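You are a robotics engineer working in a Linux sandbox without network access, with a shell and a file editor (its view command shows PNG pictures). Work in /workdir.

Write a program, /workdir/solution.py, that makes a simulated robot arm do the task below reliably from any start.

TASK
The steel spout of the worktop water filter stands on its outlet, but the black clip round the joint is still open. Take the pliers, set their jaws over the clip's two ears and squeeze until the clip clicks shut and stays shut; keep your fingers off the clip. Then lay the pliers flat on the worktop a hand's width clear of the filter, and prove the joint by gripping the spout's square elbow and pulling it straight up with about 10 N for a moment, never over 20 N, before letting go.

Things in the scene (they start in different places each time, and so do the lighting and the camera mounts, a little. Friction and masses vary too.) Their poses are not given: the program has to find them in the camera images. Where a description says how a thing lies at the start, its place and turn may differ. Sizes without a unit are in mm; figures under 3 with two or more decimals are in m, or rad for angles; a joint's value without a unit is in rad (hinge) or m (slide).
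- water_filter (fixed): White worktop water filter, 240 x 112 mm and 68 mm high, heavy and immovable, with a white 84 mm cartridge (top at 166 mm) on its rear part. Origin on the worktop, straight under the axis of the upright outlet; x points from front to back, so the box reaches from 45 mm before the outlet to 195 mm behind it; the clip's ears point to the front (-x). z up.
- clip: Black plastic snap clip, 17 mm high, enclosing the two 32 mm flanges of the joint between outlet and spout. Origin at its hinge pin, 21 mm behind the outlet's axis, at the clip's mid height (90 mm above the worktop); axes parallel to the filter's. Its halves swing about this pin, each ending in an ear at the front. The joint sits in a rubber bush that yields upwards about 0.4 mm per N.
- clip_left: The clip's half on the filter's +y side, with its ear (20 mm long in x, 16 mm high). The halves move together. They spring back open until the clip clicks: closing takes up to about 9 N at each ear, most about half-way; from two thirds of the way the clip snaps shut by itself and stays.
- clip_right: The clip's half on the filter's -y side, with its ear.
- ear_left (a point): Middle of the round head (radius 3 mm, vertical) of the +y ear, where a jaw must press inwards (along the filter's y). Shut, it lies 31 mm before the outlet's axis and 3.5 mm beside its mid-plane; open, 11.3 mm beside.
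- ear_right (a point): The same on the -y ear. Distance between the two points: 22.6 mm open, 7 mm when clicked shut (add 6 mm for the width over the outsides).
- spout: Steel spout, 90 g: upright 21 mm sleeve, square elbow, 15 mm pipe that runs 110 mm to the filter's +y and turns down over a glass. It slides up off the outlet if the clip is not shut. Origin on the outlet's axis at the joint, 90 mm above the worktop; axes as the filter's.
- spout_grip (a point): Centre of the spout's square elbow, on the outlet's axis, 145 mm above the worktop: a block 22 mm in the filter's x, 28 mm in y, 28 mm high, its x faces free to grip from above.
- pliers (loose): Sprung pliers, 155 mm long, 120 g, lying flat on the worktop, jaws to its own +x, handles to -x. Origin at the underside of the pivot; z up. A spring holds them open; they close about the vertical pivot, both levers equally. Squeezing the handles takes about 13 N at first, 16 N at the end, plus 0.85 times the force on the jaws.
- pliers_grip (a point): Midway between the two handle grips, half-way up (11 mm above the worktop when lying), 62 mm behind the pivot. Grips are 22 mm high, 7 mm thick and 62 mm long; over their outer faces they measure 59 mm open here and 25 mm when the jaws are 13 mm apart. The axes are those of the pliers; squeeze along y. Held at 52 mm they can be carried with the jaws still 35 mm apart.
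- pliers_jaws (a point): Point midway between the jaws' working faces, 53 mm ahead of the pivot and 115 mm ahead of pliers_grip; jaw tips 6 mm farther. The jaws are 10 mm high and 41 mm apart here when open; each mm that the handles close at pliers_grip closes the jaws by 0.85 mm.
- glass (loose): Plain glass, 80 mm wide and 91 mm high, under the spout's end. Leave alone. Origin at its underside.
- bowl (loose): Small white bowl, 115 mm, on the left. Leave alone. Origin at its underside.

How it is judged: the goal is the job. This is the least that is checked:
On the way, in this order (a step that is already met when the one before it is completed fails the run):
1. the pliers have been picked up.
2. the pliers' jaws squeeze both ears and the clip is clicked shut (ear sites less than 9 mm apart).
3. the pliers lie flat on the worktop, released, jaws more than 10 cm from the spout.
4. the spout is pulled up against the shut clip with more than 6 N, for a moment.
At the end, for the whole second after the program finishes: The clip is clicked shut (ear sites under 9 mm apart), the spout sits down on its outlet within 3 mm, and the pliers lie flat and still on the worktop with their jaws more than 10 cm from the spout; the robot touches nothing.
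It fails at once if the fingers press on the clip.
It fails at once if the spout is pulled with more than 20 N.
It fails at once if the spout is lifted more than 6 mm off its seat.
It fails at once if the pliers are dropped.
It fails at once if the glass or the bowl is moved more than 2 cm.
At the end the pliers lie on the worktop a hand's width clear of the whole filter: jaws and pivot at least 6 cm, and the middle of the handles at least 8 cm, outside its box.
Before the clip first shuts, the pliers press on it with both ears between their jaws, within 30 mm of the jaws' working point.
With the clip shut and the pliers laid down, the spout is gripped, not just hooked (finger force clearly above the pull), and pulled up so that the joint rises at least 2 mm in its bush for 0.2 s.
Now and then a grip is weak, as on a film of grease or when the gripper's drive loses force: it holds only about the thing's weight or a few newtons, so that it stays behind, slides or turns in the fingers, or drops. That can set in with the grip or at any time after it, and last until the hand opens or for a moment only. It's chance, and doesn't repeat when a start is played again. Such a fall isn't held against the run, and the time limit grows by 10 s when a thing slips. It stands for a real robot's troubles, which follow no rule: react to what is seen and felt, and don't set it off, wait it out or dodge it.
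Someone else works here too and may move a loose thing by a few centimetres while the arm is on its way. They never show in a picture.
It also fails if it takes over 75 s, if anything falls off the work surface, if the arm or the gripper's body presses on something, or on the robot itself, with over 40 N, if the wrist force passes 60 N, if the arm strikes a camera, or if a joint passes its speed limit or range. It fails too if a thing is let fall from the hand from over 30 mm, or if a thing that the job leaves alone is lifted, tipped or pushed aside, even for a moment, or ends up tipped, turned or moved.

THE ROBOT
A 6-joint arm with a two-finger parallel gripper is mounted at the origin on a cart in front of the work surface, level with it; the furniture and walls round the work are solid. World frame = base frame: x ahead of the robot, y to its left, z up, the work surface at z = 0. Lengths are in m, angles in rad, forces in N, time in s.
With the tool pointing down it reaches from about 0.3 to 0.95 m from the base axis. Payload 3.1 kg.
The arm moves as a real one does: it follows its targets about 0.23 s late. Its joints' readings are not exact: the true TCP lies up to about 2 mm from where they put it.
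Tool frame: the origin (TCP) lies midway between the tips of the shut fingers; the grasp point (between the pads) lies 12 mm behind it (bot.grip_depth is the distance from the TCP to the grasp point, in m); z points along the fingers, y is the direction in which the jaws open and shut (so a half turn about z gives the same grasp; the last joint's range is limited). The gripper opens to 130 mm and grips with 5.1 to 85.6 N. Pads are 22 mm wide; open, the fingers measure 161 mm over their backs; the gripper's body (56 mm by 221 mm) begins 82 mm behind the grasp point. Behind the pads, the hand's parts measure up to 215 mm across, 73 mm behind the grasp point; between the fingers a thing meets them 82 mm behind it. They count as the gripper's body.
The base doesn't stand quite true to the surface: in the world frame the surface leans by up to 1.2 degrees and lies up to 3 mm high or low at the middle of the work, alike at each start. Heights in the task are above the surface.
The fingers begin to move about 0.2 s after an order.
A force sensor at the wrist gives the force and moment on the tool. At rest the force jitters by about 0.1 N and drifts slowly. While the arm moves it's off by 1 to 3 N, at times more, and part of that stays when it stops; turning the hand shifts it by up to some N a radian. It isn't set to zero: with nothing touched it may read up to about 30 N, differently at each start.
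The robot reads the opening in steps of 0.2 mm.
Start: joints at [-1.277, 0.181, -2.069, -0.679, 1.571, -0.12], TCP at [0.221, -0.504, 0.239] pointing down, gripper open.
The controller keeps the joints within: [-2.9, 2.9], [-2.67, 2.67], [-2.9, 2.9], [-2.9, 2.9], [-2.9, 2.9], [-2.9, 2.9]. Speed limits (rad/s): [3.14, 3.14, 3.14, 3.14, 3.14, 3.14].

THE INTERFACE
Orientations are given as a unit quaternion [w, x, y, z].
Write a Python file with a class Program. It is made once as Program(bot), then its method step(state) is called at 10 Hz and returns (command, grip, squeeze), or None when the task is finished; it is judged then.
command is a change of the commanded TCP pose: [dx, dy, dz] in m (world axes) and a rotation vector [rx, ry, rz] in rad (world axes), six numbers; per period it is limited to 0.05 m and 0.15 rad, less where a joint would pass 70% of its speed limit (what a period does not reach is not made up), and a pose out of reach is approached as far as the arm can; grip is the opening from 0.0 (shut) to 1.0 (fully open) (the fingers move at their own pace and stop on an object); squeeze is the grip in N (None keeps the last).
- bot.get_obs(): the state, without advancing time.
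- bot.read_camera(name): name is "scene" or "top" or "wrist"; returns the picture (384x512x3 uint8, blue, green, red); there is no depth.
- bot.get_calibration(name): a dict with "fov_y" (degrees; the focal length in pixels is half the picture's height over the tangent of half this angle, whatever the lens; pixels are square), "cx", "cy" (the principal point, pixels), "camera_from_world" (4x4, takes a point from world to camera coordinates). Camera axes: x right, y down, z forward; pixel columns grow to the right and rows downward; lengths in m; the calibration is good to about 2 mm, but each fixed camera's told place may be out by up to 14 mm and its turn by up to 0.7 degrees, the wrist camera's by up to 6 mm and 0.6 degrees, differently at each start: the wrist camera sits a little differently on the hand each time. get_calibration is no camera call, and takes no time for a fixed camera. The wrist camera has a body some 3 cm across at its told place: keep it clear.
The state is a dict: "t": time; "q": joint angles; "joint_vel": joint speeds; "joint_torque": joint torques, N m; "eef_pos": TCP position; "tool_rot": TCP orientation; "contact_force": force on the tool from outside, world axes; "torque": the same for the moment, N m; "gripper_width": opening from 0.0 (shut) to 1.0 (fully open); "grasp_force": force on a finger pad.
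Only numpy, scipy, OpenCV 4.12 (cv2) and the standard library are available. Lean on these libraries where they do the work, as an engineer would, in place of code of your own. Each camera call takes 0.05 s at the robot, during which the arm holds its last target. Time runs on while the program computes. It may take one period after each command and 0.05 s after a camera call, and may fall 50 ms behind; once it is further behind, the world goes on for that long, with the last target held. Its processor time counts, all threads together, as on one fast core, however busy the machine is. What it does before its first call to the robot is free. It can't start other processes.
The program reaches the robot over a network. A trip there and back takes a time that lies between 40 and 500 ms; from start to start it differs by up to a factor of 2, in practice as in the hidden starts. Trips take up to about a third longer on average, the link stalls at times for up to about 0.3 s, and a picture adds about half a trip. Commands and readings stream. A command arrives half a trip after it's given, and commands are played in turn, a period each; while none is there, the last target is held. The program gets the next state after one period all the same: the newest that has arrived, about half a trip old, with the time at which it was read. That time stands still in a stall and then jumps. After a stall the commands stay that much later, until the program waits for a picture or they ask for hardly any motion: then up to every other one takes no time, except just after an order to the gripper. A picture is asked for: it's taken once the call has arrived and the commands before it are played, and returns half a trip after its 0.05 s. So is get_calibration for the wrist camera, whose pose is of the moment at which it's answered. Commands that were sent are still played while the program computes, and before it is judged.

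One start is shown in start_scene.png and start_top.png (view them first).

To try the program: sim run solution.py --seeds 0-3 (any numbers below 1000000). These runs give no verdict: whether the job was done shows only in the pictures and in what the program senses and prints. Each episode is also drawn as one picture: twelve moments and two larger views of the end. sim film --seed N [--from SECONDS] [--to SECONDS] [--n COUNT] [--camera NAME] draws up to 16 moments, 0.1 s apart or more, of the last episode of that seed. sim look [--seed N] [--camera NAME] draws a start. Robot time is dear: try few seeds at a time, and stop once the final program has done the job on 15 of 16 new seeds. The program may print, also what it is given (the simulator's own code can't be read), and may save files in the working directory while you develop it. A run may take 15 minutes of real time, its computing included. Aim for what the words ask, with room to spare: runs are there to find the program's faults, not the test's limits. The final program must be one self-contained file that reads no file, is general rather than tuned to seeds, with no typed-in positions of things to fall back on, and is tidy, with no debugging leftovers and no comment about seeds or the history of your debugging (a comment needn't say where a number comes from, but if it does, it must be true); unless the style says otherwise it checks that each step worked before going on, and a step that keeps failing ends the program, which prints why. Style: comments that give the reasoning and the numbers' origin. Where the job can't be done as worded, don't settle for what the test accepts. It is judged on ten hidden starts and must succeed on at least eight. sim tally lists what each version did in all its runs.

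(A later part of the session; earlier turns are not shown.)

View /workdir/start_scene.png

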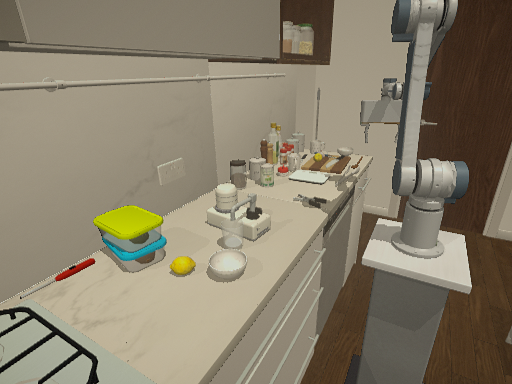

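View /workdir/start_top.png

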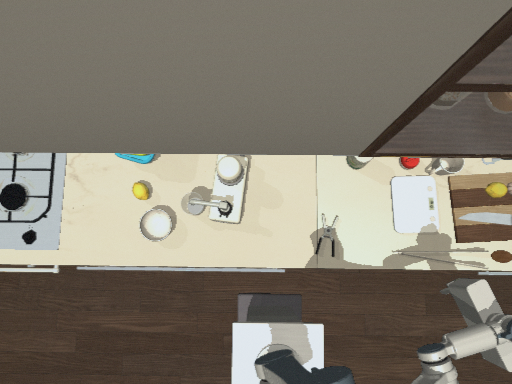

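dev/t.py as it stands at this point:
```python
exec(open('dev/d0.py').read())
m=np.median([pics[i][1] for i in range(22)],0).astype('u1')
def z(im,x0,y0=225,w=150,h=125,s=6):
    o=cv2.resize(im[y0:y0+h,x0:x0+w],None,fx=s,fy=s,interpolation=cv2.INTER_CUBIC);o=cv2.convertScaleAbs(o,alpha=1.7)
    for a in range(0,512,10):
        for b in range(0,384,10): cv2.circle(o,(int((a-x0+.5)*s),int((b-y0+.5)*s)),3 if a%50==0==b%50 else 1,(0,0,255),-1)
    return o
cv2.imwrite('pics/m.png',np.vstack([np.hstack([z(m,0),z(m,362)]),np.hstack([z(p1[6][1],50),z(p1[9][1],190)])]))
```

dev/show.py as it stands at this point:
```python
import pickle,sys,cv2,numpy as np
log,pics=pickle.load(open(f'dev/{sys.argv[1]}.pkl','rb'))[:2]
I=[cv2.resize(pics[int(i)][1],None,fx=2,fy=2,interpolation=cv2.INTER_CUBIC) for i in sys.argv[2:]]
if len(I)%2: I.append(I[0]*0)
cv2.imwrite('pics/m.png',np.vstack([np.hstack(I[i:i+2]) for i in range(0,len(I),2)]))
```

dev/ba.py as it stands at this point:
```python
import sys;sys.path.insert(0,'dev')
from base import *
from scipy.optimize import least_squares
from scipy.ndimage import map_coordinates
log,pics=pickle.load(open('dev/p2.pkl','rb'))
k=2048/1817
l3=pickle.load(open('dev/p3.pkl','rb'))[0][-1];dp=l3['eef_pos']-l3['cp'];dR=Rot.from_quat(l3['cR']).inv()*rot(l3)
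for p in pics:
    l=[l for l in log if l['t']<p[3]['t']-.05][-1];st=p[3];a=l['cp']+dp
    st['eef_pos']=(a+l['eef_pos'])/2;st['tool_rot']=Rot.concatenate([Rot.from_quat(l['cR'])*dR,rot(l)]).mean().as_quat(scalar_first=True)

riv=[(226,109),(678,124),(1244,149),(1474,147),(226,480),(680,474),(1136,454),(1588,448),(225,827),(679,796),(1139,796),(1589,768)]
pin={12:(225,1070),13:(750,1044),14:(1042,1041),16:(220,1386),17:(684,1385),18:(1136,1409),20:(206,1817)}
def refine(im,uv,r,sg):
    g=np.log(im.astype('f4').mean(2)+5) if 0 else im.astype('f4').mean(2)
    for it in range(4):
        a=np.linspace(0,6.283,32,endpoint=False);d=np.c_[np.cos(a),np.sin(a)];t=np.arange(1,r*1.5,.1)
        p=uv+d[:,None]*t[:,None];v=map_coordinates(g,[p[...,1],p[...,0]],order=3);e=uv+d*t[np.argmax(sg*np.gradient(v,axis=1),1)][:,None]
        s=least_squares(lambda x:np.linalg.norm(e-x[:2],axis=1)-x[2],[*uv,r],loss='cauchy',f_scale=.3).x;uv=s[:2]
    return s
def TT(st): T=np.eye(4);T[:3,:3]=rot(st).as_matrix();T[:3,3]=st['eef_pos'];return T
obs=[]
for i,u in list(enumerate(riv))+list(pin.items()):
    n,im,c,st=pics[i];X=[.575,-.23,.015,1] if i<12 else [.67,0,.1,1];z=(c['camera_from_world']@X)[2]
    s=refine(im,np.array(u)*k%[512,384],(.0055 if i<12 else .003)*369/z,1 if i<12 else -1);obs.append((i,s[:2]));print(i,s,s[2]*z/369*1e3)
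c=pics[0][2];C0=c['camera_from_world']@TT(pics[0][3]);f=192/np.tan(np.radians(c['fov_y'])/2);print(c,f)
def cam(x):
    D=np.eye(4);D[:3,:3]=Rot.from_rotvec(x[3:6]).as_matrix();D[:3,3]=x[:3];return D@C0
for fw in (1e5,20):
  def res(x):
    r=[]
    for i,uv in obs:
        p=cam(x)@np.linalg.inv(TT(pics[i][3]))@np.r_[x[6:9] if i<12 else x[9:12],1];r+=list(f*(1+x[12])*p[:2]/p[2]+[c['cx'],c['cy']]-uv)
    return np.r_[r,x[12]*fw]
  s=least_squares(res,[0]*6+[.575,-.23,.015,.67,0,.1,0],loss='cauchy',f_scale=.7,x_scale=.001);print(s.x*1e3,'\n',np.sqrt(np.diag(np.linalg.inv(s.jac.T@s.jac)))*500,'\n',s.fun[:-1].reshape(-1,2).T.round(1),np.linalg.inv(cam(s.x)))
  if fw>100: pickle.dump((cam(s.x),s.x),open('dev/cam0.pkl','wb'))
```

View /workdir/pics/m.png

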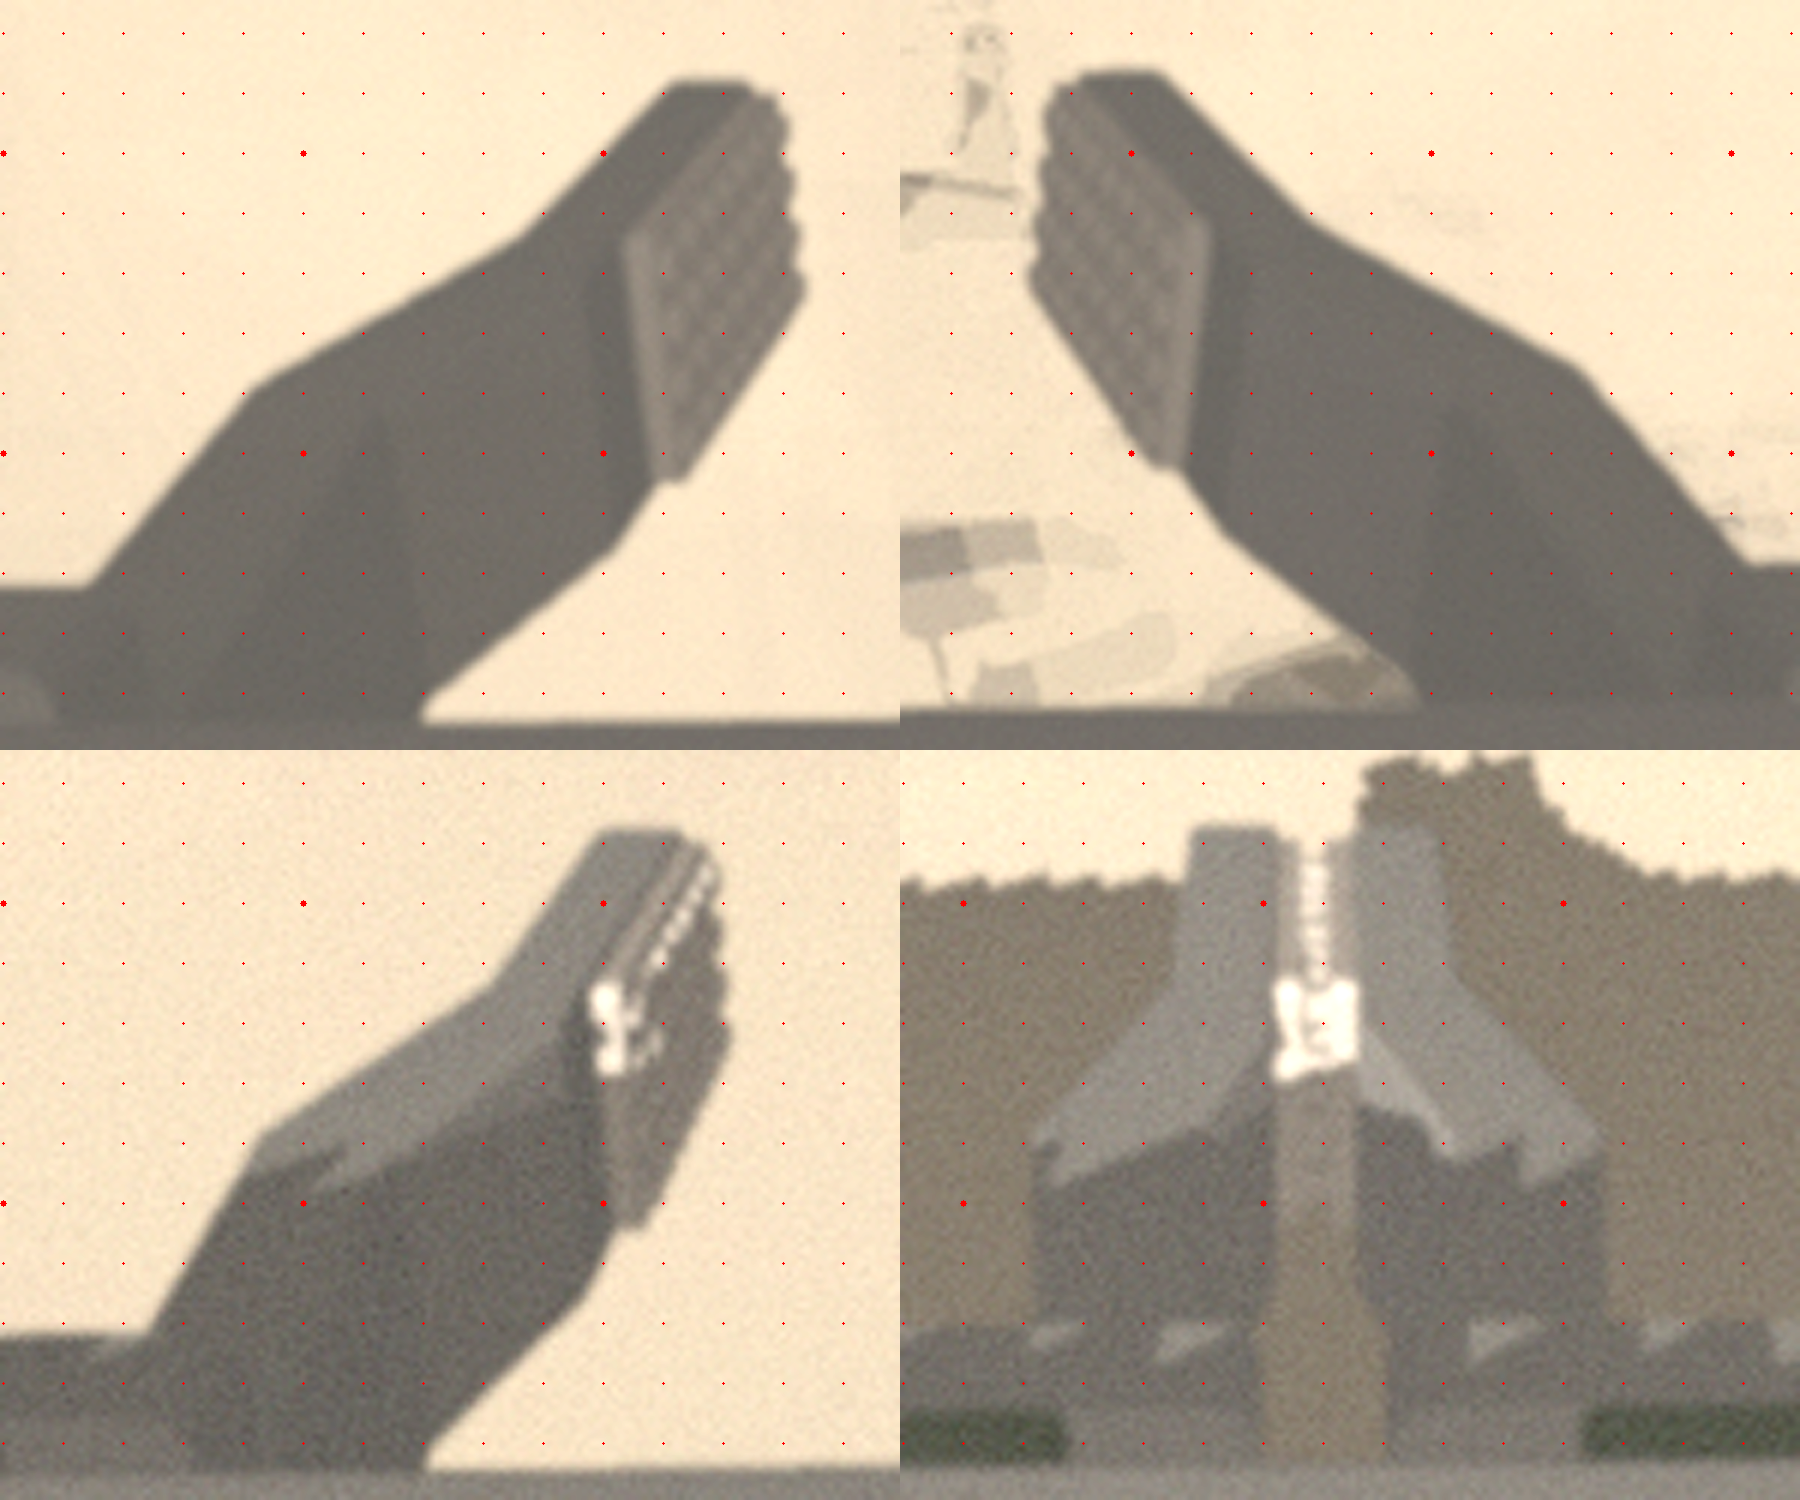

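```bash
cd /workdir; cat > dev/t.py <<'E'
exec(open('dev/d0.py').read())
pts=dict(B=[(252,388),(1580,370),(260,1138),(1033,1133),(1600,1131)],C=[(524,234),(1312,220),(492,985),(1174,983),(1455,980)],D=[(673,79),(1162,70),(602,829),(1194,826),(1432,824)],E=[(748,80),(1083,71),(680,830),(1274,826),(1352,826)],F=[(787,105),(1047,97),(716,855)],G=[(806,297),(1029,287),(733,1047)],H=[(686,482),(1153,468),(644,1230)],I=[(660,484),(1180,472),(615,1234)],J=[(615,549),(1224,535),(583,1299),(1264,1297),(1367,1295)],K=[(430,698),(1408,680),(433,1448),(1230,1446),(1403,1444)],A=[(92,584),(1745,562),(152,1333),(1030,1326),(1606,1322)])
cfg=[(0,0,0,-1,65),(900,0,362,1,65),(0,750,50,-1,45.5),(900,750,190,-1,.24),(900,750,190,1,.24)]
for n,L in pts.items():
    def res(X):
        r=[]
        for (u,v),(ox,oy,x0,s,h) in zip(L,cfg):
            p=K@(C@[X[0]/1e3,s*(h+X[1])/1e3,X[2]/1e3,1])[:3];r+=list(p[:2]/p[2]-[(u-ox)/6-.5+x0,(v-oy)/6-.5+225])
        return r
    s=least_squares(res,[0,0,-10]);print(n,s.x.round(1),s.fun.round(1))
print(np.linalg.inv(C),np.linalg.inv(pics[0][2]['camera_from_world']@TT(pics[0][3])))
E
python3 dev/t.py
```

```text
B [ 10.7  17.8 -50.9] [-1.2 -2.5 -2.2  4.  -1.3 -2.1 -1.5 -0.3 -2.   0.8]
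C [ 10.9   9.9 -30. ] [-1.2 -1.9 -2.   3.4 -1.1 -1.7 -1.1 -0.4 -1.5  0.5]
D [11.2  9.8 -1.7] [-1.  -1.7 -1.6  2.4 -0.8 -1.4 -0.7 -0.1 -1.   0.6]
E [11.4  3.  -2.4] [-0.6 -1.6 -1.2  2.3 -0.8 -1.3 -0.7  0.2 -1.   0.3]
F [11.  -1.5 -7. ] [-1.1 -1.3 -1.1  2.3  0.  -1. ]
G [ -4.1  -3.1 -11.5] [-1.5 -1.4 -1.5  2.4  0.1 -1. ]
H [ -5.5  -2.3 -36.3] [-2.1 -1.8 -2.1  2.9  0.1 -1.1]
I [ -6.5   0.2 -35.2] [-2.2 -1.6 -2.2  2.8  0.1 -1.2]
J [-11.3   3.4 -36. ] [-1.7 -1.7 -2.9  3.1 -1.7 -1.4 -1.7 -0.2 -2.2  0.2]
K [ -6.3   5.1 -59. ] [-2.3 -2.  -2.7  3.8 -0.5 -1.6 -2.1 -0.4 -2.3  0.2]
A [ 10.3  15.5 -70.7] [-1.6 -3.1 -3.3  4.4 -2.4 -2.4 -1.8 -0.2 -2.6  1.2]
[[ 0.0108 -0.9625 -0.2712  0.0845]
 [ 0.9999  0.0097  0.0054 -0.0003]
 [-0.0026 -0.2712  0.9625 -0.1769]
 [ 0.      0.      0.      1.    ]] [[ 0.0002 -0.9622 -0.2722  0.0828]
 [ 1.      0.0005 -0.0013  0.0037]
 [ 0.0014 -0.2722  0.9622 -0.1784]
 [ 0.      0.      0.      1.    ]]
```

```bash
cd /workdir; python3 - <<'E'
s=open('dev/t.py').read();exec(s[:s.index('for n,L')])
for drop in 'FGHKA': pts.pop(drop) if drop in 'KA' else 0
N=list(pts)
for mode in (0,1):
  def CC(x):
    D=np.eye(4);D[:3,:3]=Rot.from_rotvec(x[3:6]/1e3).as_matrix();D[:3,3]=x[:3]/1e3;return C@D
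  def res(x):
    r=[];M=CC(x)
    for k,n in enumerate(N):
        X=x[6+3*k:9+3*k]
        for (u,v),(ox,oy,x0,s,h) in zip(pts[n],cfg):
            p=K@(M@[X[0]/1e3,s*(h+X[1])/1e3,X[2]/1e3,1])[:3];r+=list(p[:2]/p[2]-[(u-ox)/6-.5+x0,(v-oy)/6-.5+225])
        if n in 'FG': r.append(X[1]*3)
        if n in 'H': r.append((X[1]-.5)*3)
        if n in 'IJ': r.append((X[1]-3)*3)
        if mode and n in 'BCDE': r.append((X[0]-11)*5)
        if mode and n in 'J': r.append((X[0]+11)*5)
        if mode and n in 'DE': r.append((X[2])*5)
    return np.r_[r,x[:6]*([.1]*6 if mode else [10,.1,10,.1,10,.1])]
  s=least_squares(res,[0]*6+[0,0,-10]*len(N));print(s.x[:6],s.fun.std(),np.linalg.inv(CC(s.x))[:3,3]);print(*zip(N,s.x[6:].reshape(-1,3).round(1)),sep='\n')
E
```

```text
[  0.       0.6555   0.       2.9624  -0.     -14.9698] 0.2658995436297313 [ 0.0845 -0.0002 -0.1769]
('B', array([ 11.1,  17.8, -51.1]))
('C', array([ 11.2,  10. , -30.1]))
('D', array([11.5,  9.9, -1.9]))
('E', array([11.7,  3.1, -2.6]))
('F', array([ 9.5,  0. , -2.9]))
('G', array([-8.4, -0. , -3. ]))
('H', array([ -9.2,   0.5, -30.1]))
('I', array([-10.1,   3. , -29.1]))
('J', array([-10.6,   3.3, -36.8]))
[  0.4058   0.6544  -1.8963   3.0432   3.5005 -14.9355] 0.2711140997098437 [ 0.0847 -0.0002 -0.1747]
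('B', array([ 11. ,  17.7, -49.4]))
('C', array([ 11. ,   9.9, -28.4]))
('D', array([11. ,  9.9,  0. ]))
('E', array([11. ,  3.2, -0. ]))
('F', array([ 9.1,  0. , -1. ]))
('G', array([-8.8, -0. , -1.2]))
('H', array([ -9.5,   0.5, -28.2]))
('I', array([-10.4,   3. , -27.2]))
('J', array([-11. ,   3.3, -34.8]))
```

```bash
cd /workdir; cat > dev/vision.py <<'E'
"""Shut the filter's snap clip with the pliers, lay them down and pull-test the spout.

The top camera says roughly where things are. Everything precise comes from the wrist camera,
by fitting the outlines of small 3D models to the edges in its pictures: the fingers (which
gives the camera's true mount), the black clip, and the pliers' black grips and rivet.
Poses are in m and rad, shapes in mm.
"""
from collections import namedtuple

import cv2
import numpy as np
from scipy.ndimage import map_coordinates
from scipy.optimize import least_squares
from scipy.spatial.transform import Rotation

MM = 1e-3
UP = np.array([0.0, 0.0, 1.0])


# ---------------------------------------------------------------- geometry

def frame(position, rotation):
    matrix = np.eye(4)
    matrix[:3, :3], matrix[:3, 3] = rotation.as_matrix(), position
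    return matrix


def transform(matrix, points):
    return points @ matrix[:3, :3].T + matrix[:3, 3]


def project(camera, points):
    rays = transform(camera, points)
    return rays[..., :2] / rays[..., 2:]


def turned(points, yaw):
    """Points turned about the z axis."""
    c, s = np.cos(yaw), np.sin(yaw)
    return np.asarray(points, float) @ np.array([[c, s, 0], [-s, c, 0], [0, 0, 1]])


def pointing_down(yaw):
    """Tool orientation with the fingers down and the camera's side (tool x) towards yaw."""
    return Rotation.from_euler("ZX", [yaw, np.pi])


def box(xs, ys, zs):
    return np.array([(x, y, z) for x in xs for y in ys for z in zs], float)


def cylinder(x, y, radius, zs, corners=16, arc=2 * np.pi):
    return np.array([(x + radius * np.cos(a), y + radius * np.sin(a), z)
                     for a in np.linspace(0, arc, corners) for z in zs])


# ---------------------------------------------------------------- pictures

class View:
    """A picture and where it was taken. For a fixed camera, `hand` is the world frame."""

    def __init__(self, image, lens, mount, hand=np.eye(4), width=None):
        self.colour = cv2.GaussianBlur(image.astype(np.float32), (0, 0), 0.7)
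        # On a log scale an edge is as strong in shadow as in light; the offset tames noise.
        self.shade = np.log(cv2.cvtColor(self.colour, cv2.COLOR_BGR2GRAY) + 25)
        self.lens, self.mount, self.hand, self.width = lens, mount, hand, width

    @property
    def camera(self):
        return self.lens @ (self.mount @ np.linalg.inv(self.hand))[:3]

    def own_parts(self):
        """Convex pieces of the gripper that hide part of the picture."""
        if self.width is None:
            return []
        y = self.width / MM / 2
        finger = [box((-11, 11), (y, y + 10), (0, -30)),
                  np.vstack([box((-11, 11), (y + 2, y + 10), (-28,)),
                             box((-11, 11), (y + 5, y + 18), (-50, -80))])]
        parts = finger + [p * [1, -1, 1] for p in finger] + [box((-60, 14), (-110, 110), (-85,))]
        return [transform(self.hand, p * MM) for p in parts]

    def paint(self, parts):
        mask = np.zeros(self.shade.shape, np.uint8)
        camera = self.camera
        for part in parts:
            hull = cv2.convexHull(np.round(project(camera, part) * 16).astype(np.int32))
            cv2.fillConvexPoly(mask, hull, 1, shift=4)
        return mask


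def lens_of(calibration, image):
    focal = image.shape[0] / 2 / np.tan(np.radians(calibration["fov_y"]) / 2)
    return np.array([[focal, 0, calibration["cx"]], [0, focal, calibration["cy"]], [0, 0, 1]])


def read(image, pixels, order=1):
    return map_coordinates(image, [pixels[..., 1], pixels[..., 0]], order=order, mode="nearest")


def strongest(strength, offsets):
    """Per row: sub-pixel offset and height of the best peak, nearer peaks being preferred."""
    nearness = np.exp(-0.5 * (offsets / offsets[-1]) ** 2)
    best = np.argmax((strength * nearness)[:, 1:-1], axis=1) + 1
    left, peak, right = (strength[np.arange(len(best)), best + k] for k in (-1, 0, 1))
    shift = np.clip((right - left) / np.maximum(2 * (2 * peak - left - right), 1e-6), -1, 1)
    return offsets[best] + shift * (offsets[1] - offsets[0]), peak


def normals_of(edges):
    length = np.maximum(np.linalg.norm(edges, axis=1, keepdims=True), 1e-9)
    return edges[:, ::-1] * [1, -1] / length


# ---------------------------------------------------------------- the camera's mount

# A finger's outline as the wrist camera sees it (tool frame, y counted from the pad's face),
# triangulated from pictures at several openings.
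FINGER = np.array([(11, 17.7, -62), (11, 17.7, -49.4), (11, 9.9, -28.4), (11, 9.9, 0), (11, 3.2, 0),
                   (9.1, 0, -1), (-8.8, 0, -1.2), (-9.5, 0.5, -28.2)])


def calibrate_mount(views, told):
    """The camera-from-tool matrix that puts the open fingers where the views show them, and
    the share of their outline that was found. They may be lighter or darker than the ground."""
    corners = (FINGER * MM + [0, views[0].width / 2, 0]) * np.array([[[1, 1, 1]], [[1, -1, 1]]])
    starts, ends = corners[:, :-1].reshape(-1, 3), corners[:, 1:].reshape(-1, 3)
    along = np.linspace(0.2, 0.8, 8)
    points = np.vstack([starts + t * (ends - starts) for t in along])
    lens = views[0].lens
    camera = lens @ told[:3]
    normals = np.tile(normals_of(project(camera, ends) - project(camera, starts)), (len(along), 1))

    def edge_strength(pixels, offsets):
        probes = pixels[:, None] + offsets[:, None] * normals[:, None]
        colours = np.array([[read(v.colour[..., c], probes) for c in range(3)] for v in views])
        return np.linalg.norm(np.gradient(colours, offsets, axis=-1), axis=1).mean(axis=0)

    # Try every shift of the mount within its stated error, then refine all six freedoms.
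    span = np.arange(-8, 8.1) * MM
    shifts = box(span, span, span)
    pixels = project(camera, points)
    strength = np.sqrt(edge_strength(pixels, np.arange(-70.0, 71)))
    across = np.sum((project(camera, points + shifts[:, None]) - pixels) * normals, axis=-1)
    votes = strength[np.arange(len(points)), np.round(across + 70).astype(int).clip(0, 140)]
    error = np.r_[shifts[votes.sum(axis=1).argmax()], 0, 0, 0]

    def mount(e):
        return told @ frame(e[:3], Rotation.from_rotvec(e[3:]))

    def residuals(e, edges, seen):
        miss = np.sum((project(lens @ mount(e)[:3], points) - edges) * normals, axis=1)
        return np.r_[miss[seen], e[3:] / 0.004]

    for reach in (4, 3, 2):
        offsets = np.arange(-reach, reach + 0.1, 0.5)
        pixels = project(lens @ mount(error)[:3], points)
        found, peak = strongest(edge_strength(pixels, offsets), offsets)
        error = least_squares(residuals, error, loss="soft_l1", f_scale=0.4, x_scale=MM,
                              args=(pixels + found[:, None] * normals, peak > 2), max_nfev=8).x
    return mount(error), np.mean((peak > 2) & (np.abs(found) < 1))


# ---------------------------------------------------------------- dark things

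Fit = namedtuple("Fit", "pose quality")


class Shape:
    """A thing made of two hinged halves, seen as dark convex parts on a lighter ground.

    Its pose is (x, y, z, yaw, pitch, roll, angle by which each half has closed).
    """

    def parts(self, closed):
        """The dark parts in the thing's frame."""
        raise NotImplementedError

    covers = ()  # its own light parts, which may hide the dark ones

    @staticmethod
    def frame(pose):
        return frame(pose[:3], Rotation.from_euler("ZYX", pose[3:6]))

    def place(self, pose, parts):
        matrix = self.frame(pose)
        return [transform(matrix, part * MM) for part in parts]

    def corners(self, pose):
        return transform(self.frame(pose), np.vstack(self.parts(pose[6])) * MM)

    def masks(self, view, pose, others=()):
        """Where the view should show the thing's dark parts, and where it can't."""
        hidden = view.paint(self.place(pose, self.covers) + view.own_parts() + list(others))
        return view.paint(self.place(pose, self.parts(pose[6]))), hidden

    def outline(self, view, pose, others):
        """Points on the visible outline, each as weights on the corners, and their normals."""
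        pixels = project(view.camera, self.corners(pose))
        sizes = [len(part) for part in self.parts(pose[6])]
        hulls = [ids[cv2.convexHull(pixels[ids].astype(np.float32), returnPoints=False).ravel()]
                 for ids in np.split(np.arange(len(pixels)), np.cumsum(sizes)[:-1])]
        first, second = np.concatenate(hulls), np.concatenate([np.roll(h, -1) for h in hulls])
        lengths = np.linalg.norm(pixels[second] - pixels[first], axis=1)
        counts = np.ceil((lengths - 0.5) / 4).astype(int)
        along = np.concatenate([(np.arange(n) + 0.5) / max(n, 1) for n in counts])[:, None]
        first, second = np.repeat(first, counts), np.repeat(second, counts)
        unit = np.eye(len(pixels))
        weights = (1 - along) * unit[first] + along * unit[second]
        points, normals = weights @ pixels, normals_of(pixels[second] - pixels[first])

        dark, hidden = self.masks(view, pose, others)
        hidden[[0, -1]] = hidden[:, [0, -1]] = 1
        hidden = cv2.dilate(hidden, np.ones((5, 5), np.uint8))
        visible = (read(dark, points + 2 * normals, 0) == 0) & (read(hidden, points, 0) == 0)
        return weights[visible], points[visible], normals[visible]

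    def edges(self, view, pose, reach, others=()):
        """The outline, and for each of its points the dark-to-light edge within reach pixels."""
        weights, points, normals = self.outline(view, pose, others)
        offsets = np.arange(-reach, reach + 0.1, 0.5)
        profiles = read(view.shade, points[:, None] + offsets[:, None] * normals[:, None])
        found, peak = strongest(np.gradient(profiles, 0.5, axis=1), offsets)
        return weights, points, normals, found, peak > 0.04

    def quality(self, view, pose, others=()):
        """The share of the outline that lies on an edge of the picture."""
        *_, found, seen = self.edges(view, pose, 4, others)
        return np.sum(seen & (np.abs(found) < 1.5)) / max(len(found), 20)

    def fit(self, views, guess, spread, reaches=(8, 5, 3, 2.5), others=()):
        """Refine a pose against the views. spread: how far each number may be out (0: fixed)."""
        free = np.flatnonzero(spread)
        basis = np.diag(spread)[free]
        cameras = [view.camera for view in views]

        def misses(step, matches):
            corners = self.corners(guess + step @ basis)
            return np.concatenate([np.sum((weights @ project(camera, corners) - edges) * normals, 1)
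                                   for camera, (weights, edges, normals) in zip(cameras, matches)])

        def residuals(unknowns, matches):
            # Blur and exposure move all edges alike by part of a pixel: the last unknown.
            return np.r_[misses(unknowns[:-1], matches) + 0.3 * unknowns[-1], unknowns]

        unknowns = np.zeros(len(free) + 1)
        pose = np.array(guess, float)
        for reach in reaches:
            matches = []
            for view in views:
                weights, points, normals, found, seen = self.edges(view, pose, reach, others)
                edges = points + found[:, None] * normals
                matches.append((weights[seen], edges[seen], normals[seen]))
            unknowns = least_squares(residuals, unknowns, args=(matches,), loss="soft_l1",
                                     f_scale=reach / 6, max_nfev=5).x
            pose = guess + unknowns[:-1] @ basis
        return Fit(pose, min(self.quality(view, pose, others) for view in views))

    def search(self, view, centre, half_size, yaws, count=3):
        """The likeliest upright, open poses within half_size of centre, best first.

        The view is redrawn as a map of the plane through the thing, and compared with the
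        thing's silhouette at each yaw: dark inside, lighter in a band around it.
        """
        cell = 2.5 * MM
        camera = view.camera

        def as_map(image, half_cells):
            corner = np.r_[centre[:2] - half_cells * cell, centre[2] + self.level, 1]
            warp = np.column_stack([camera[:, :2] * cell, camera @ corner])
            return cv2.warpPerspective(image, warp, tuple(int(n) for n in 2 * half_cells + 1),
                                       flags=cv2.INTER_LINEAR | cv2.WARP_INVERSE_MAP,
                                       borderMode=cv2.BORDER_REPLICATE)

        def mean_under(image, mask):
            return cv2.matchTemplate(image, mask / max(mask.sum(), 1), cv2.TM_CCORR)

        margin = np.full(2, int(self.radius / cell))
        half_cells = np.round(np.asarray(half_size) / cell).astype(int)
        shade = as_map(view.shade, half_cells + margin)
        scores = []
        for yaw in yaws:
            pose = np.r_[centre, yaw, 0, 0, 0]
            dark, hidden = (as_map(view.paint(self.place(pose, parts)).astype(np.float32), margin)
                            for parts in (self.parts(0), self.covers))
            dark *= 1 - hidden
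            near = cv2.dilate(dark, np.ones((5, 5), np.uint8))
            mean = mean_under(shade, near)
            variance = np.maximum(mean_under(shade ** 2, near) - mean ** 2, 0)
            scores.append((mean - mean_under(shade, dark)) / (np.sqrt(variance) + 0.2))
        best_yaw, score = np.argmax(scores, axis=0), np.max(scores, axis=0)
        poses = []
        for _ in range(count):
            column, row = cv2.minMaxLoc(score)[3]
            place = centre[:2] + (np.array([column, row]) - half_cells) * cell
            poses.append(np.r_[place, centre[2], yaws[best_yaw[row, column]], 0, 0, 0])
            SC.append(score[row,column])
            cv2.circle(score, (column, row), 10, -1.0, -1)
        return poses
SC=[]

class Clip(Shape):
    """Origin on the outlet's axis at the clip's mid height, axes as the filter's.

    Ears, hinge and spout are from the task's figures; the rest was measured in wrist pictures.
    """
    level, radius = 0.0, 0.05
    SHUT = 0.151  # (11.3 - 3.5) mm at 52 mm from the hinge
    HINGE = np.array([21.0, 0, 0])
    covers = (cylinder(0, 0, 14, (8,)), cylinder(0, 0, 10.5, (8, 41)),
              box((-11, 11), (-14, 14), (41, 69)), box((-7.5, 7.5), (0, 118), (50, 64)),
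              cylinder(21, 0, 3.5, (9, 11)))

    def __init__(self,d=(20.5,20.5,-12,1.5,5.5,-26.5,-20.5,-12,4.5,8,12,-27,-19,-10,0,10)):
        half = [cylinder(0, 0, d[0], (-8.5, 8.5), 16, np.pi), cylinder(-31, 3.5, 3, (-8, 8)),
                box((-31, -15), d[3:5], (-8, 8))]
        self.collar = cylinder(0, 0, d[1], (-22, d[2]), 32)
        self.left = half + [box(d[5:7], d[7:9], d[9:11])]
        self.right = [part * [1, -1, 1] for part in half] + [box(d[11:13], (d[13], -4), d[14:16])]

    def parts(self, closed):
        swing = self.SHUT - closed
        return [self.collar] + [turned(part - self.HINGE, angle) + self.HINGE
                                for half, angle in ((self.left, -swing), (self.right, swing))
                                for part in half]


class Pliers(Shape):
    """Origin and axes as in the task. Grips and rivet were measured in wrist pictures."""
    level, radius = 0.012, 0.11

    def __init__(self,d=(-30.5,21.8,-85,29.6,3.2,1,21,5.6,14.5)):
        self.grip = np.vstack([cylinder(d[0], d[1], d[4], d[5:7], 9), cylinder(d[2], d[3], d[4], d[5:7], 9)])
        self.rivet = cylinder(0, 0, d[7], (d[8],), 40)

    def parts(self, closed):
        grip = turned(self.grip, closed)
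        return [self.rivet, grip, grip * [1, -1, 1]]
E
cat > dev/draw.py <<'E'
def draw(view,shape,pose,s=4,others=(),size=(130,130)):
    w,p,n,fd,seen=shape.edges(view,pose,4,others);c=p.mean(0) if len(p) else np.array([256,192]);o=c-np.array(size)/2
    im=cv2.warpAffine(view.colour,np.array([[s,0,-o[0]*s],[0,s,-o[1]*s]]),(int(size[0]*s),int(size[1]*s)),flags=cv2.INTER_CUBIC);im=(255*(im.clip(0,255)/255)**.7).astype('u1')
    for q,a,b in zip(p,fd,seen): cv2.circle(im,tuple(int(v) for v in np.round((q-o)*s)),1,(0,255,0) if b and abs(a)<1.5 else (0,0,255),-1)
    return im
def sheet(I,n,fn='pics/m.png'):
    I=I+[I[0]*0]*(-len(I)%n);cv2.imwrite(fn,np.vstack([np.hstack(I[i:i+n]) for i in range(0,len(I),n)]))
E
cat > dev/shape.py <<'E'
exec(open('dev/d0.py').read());exec(open('dev/vision.py').read());exec(open('dev/draw.py').read())
p0=pickle.load(open('dev/p3.pkl','rb'))[1][-1];told=p0[2]['camera_from_world']@TT(p0[3])
V=[View(p[1],K,C,TT(p[3]),p[3]['gripper_width']*.13) for p in pics]
for ids in ([0],[1],[13,14],[12,18],[2,3],[21]):
    t=time.process_time();m,q=calibrate_mount([V[i] for i in ids],told);e=np.linalg.inv(told)@m;print(ids,e[:3,3]*1e3,Rot.from_matrix(e[:3,:3]).as_rotvec(),q,time.process_time()-t)
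for cls,ids,g,sz,fn in ((Pliers,[0,1,2,3,4,5,7,8,9,10,11,27],[.573,-.2297,-.001,-.02,0,0,0],2,'m2'),(Clip,[12,13,14,15,16,17,19,20,23,24,25,26],[.6496,.011,.089,-.305,0,0,0],4,'m')):
    d=d0=np.array(cls.__init__.__defaults__[0],float);vs=[V[i] for i in ids];g=np.array(g)
    for it in range(5):
        S=cls(d);t=time.process_time();F=S.fit(vs,g,[.005,.005,.005,.1,.01,.01,0]);print(F,time.process_time()-t)
        ps=[S.fit([v],F.pose,[.001,.001,0,0,0,0,0]).pose for v in vs]
        E=[S.edges(v,p,3) for v,p in zip(vs,ps)]
        def res(d):
            S=cls(d[:-1]);return np.r_[np.concatenate([(((w@project(v.camera,S.corners(po))-p)*n).sum(1)-fd+d[-1])[se] for v,po,(w,p,n,fd,se) in zip(vs,ps,E)]),(d[:-1]-d0)*.5,(d[5]+d[6]-22)*10 if cls is Pliers else 0]
        r=least_squares(res,np.r_[d,0],loss='soft_l1',f_scale=.4).x;d=r[:-1]
    print(r.round(1).tolist());sheet([draw(v,cls(d),p,sz,size=(480/sz,480/sz)) for v,p in zip(vs,ps)],4,f'pics/{fn}.png')
E
OMP_NUM_THREADS=1 python3 dev/shape.py
```

View /workdir/pics/m.png

View /workdir/pics/m2.png

```text
[0] [-1.5285  3.0917 -3.7609] [ 0.0125  0.0076 -0.0012] 0.8839285714285714 0.07735700999999995
[1] [-1.379   2.9419 -3.855 ] [ 0.0035  0.0145 -0.0069] 0.7946428571428571 0.04643248599999994
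[13, 14] [-1.4892  2.9648 -3.873 ] [ 0.0061  0.0116 -0.0048] 0.8839285714285714 0.04706471500000009
[12, 18] [-1.4293  3.1048 -4.0102] [ 0.0107  0.0094 -0.0029] 0.8571428571428571 0.049337586999999905
[2, 3] [-1.039   3.3661 -4.4948] [ 0.0186  0.0093 -0.0003] 0.7678571428571429 0.04819313699999994
[21] [-1.5988  2.937  -3.6705] [ 0.0044  0.0082 -0.0051] 0.875 0.044814123999999955
Fit(pose=array([ 0.5731, -0.2295, -0.0016, -0.0261, -0.0282,  0.0197,  0.    ]), quality=np.float64(0.6133333333333333)) 0.1111675849999999
Fit(pose=array([ 0.5731, -0.2296, -0.0023, -0.0257, -0.0159,  0.0095,  0.    ]), quality=np.float64(0.7631578947368421)) 0.10455841899999996
Fit(pose=array([ 0.5731, -0.2296, -0.0026, -0.0262, -0.0106,  0.0092,  0.    ]), quality=np.float64(0.8410596026490066)) 0.10343568000000003
Fit(pose=array([ 0.5731, -0.2296, -0.0027, -0.0262, -0.0082,  0.0091,  0.    ]), quality=np.float64(0.8741721854304636)) 0.10564082100000016
Fit(pose=array([ 0.5731, -0.2296, -0.0029, -0.0262, -0.0067,  0.0091,  0.    ]), quality=np.float64(0.8741721854304636)) 0.10533772100000016
[-32.3, 22.3, -86.7, 29.9, 3.3, 2.7, 19.3, 6.0, 16.5, -0.6]
Fit(pose=array([ 0.6485,  0.0111,  0.0878, -0.2903,  0.141 ,  0.0023,  0.    ]), quality=np.float64(0.29411764705882354)) 0.1723152429999999
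Fit(pose=array([ 0.6487,  0.011 ,  0.0873, -0.2965,  0.1135, -0.0102,  0.    ]), quality=np.float64(0.5223880597014925)) 0.16824911899999995
Fit(pose=array([ 0.6489,  0.011 ,  0.0875, -0.2945,  0.087 , -0.0048,  0.    ]), quality=np.float64(0.5079365079365079)) 0.1735513639999997
Fit(pose=array([ 0.6491,  0.011 ,  0.0879, -0.2918,  0.0607, -0.0015,  0.    ]), quality=np.float64(0.578125)) 0.16260586499999974
Fit(pose=array([ 0.6492,  0.011 ,  0.0882, -0.291 ,  0.0426,  0.002 ,  0.    ]), quality=np.float64(0.6515151515151515)) 0.16769365900000022
[21.7, 24.3, -12.6, 1.5, 6.2, -27.3, -21.5, -13.1, 5.2, 19.8, 14.1, -29.5, -18.8, -10.2, 10.8, 14.2, -0.9]
```

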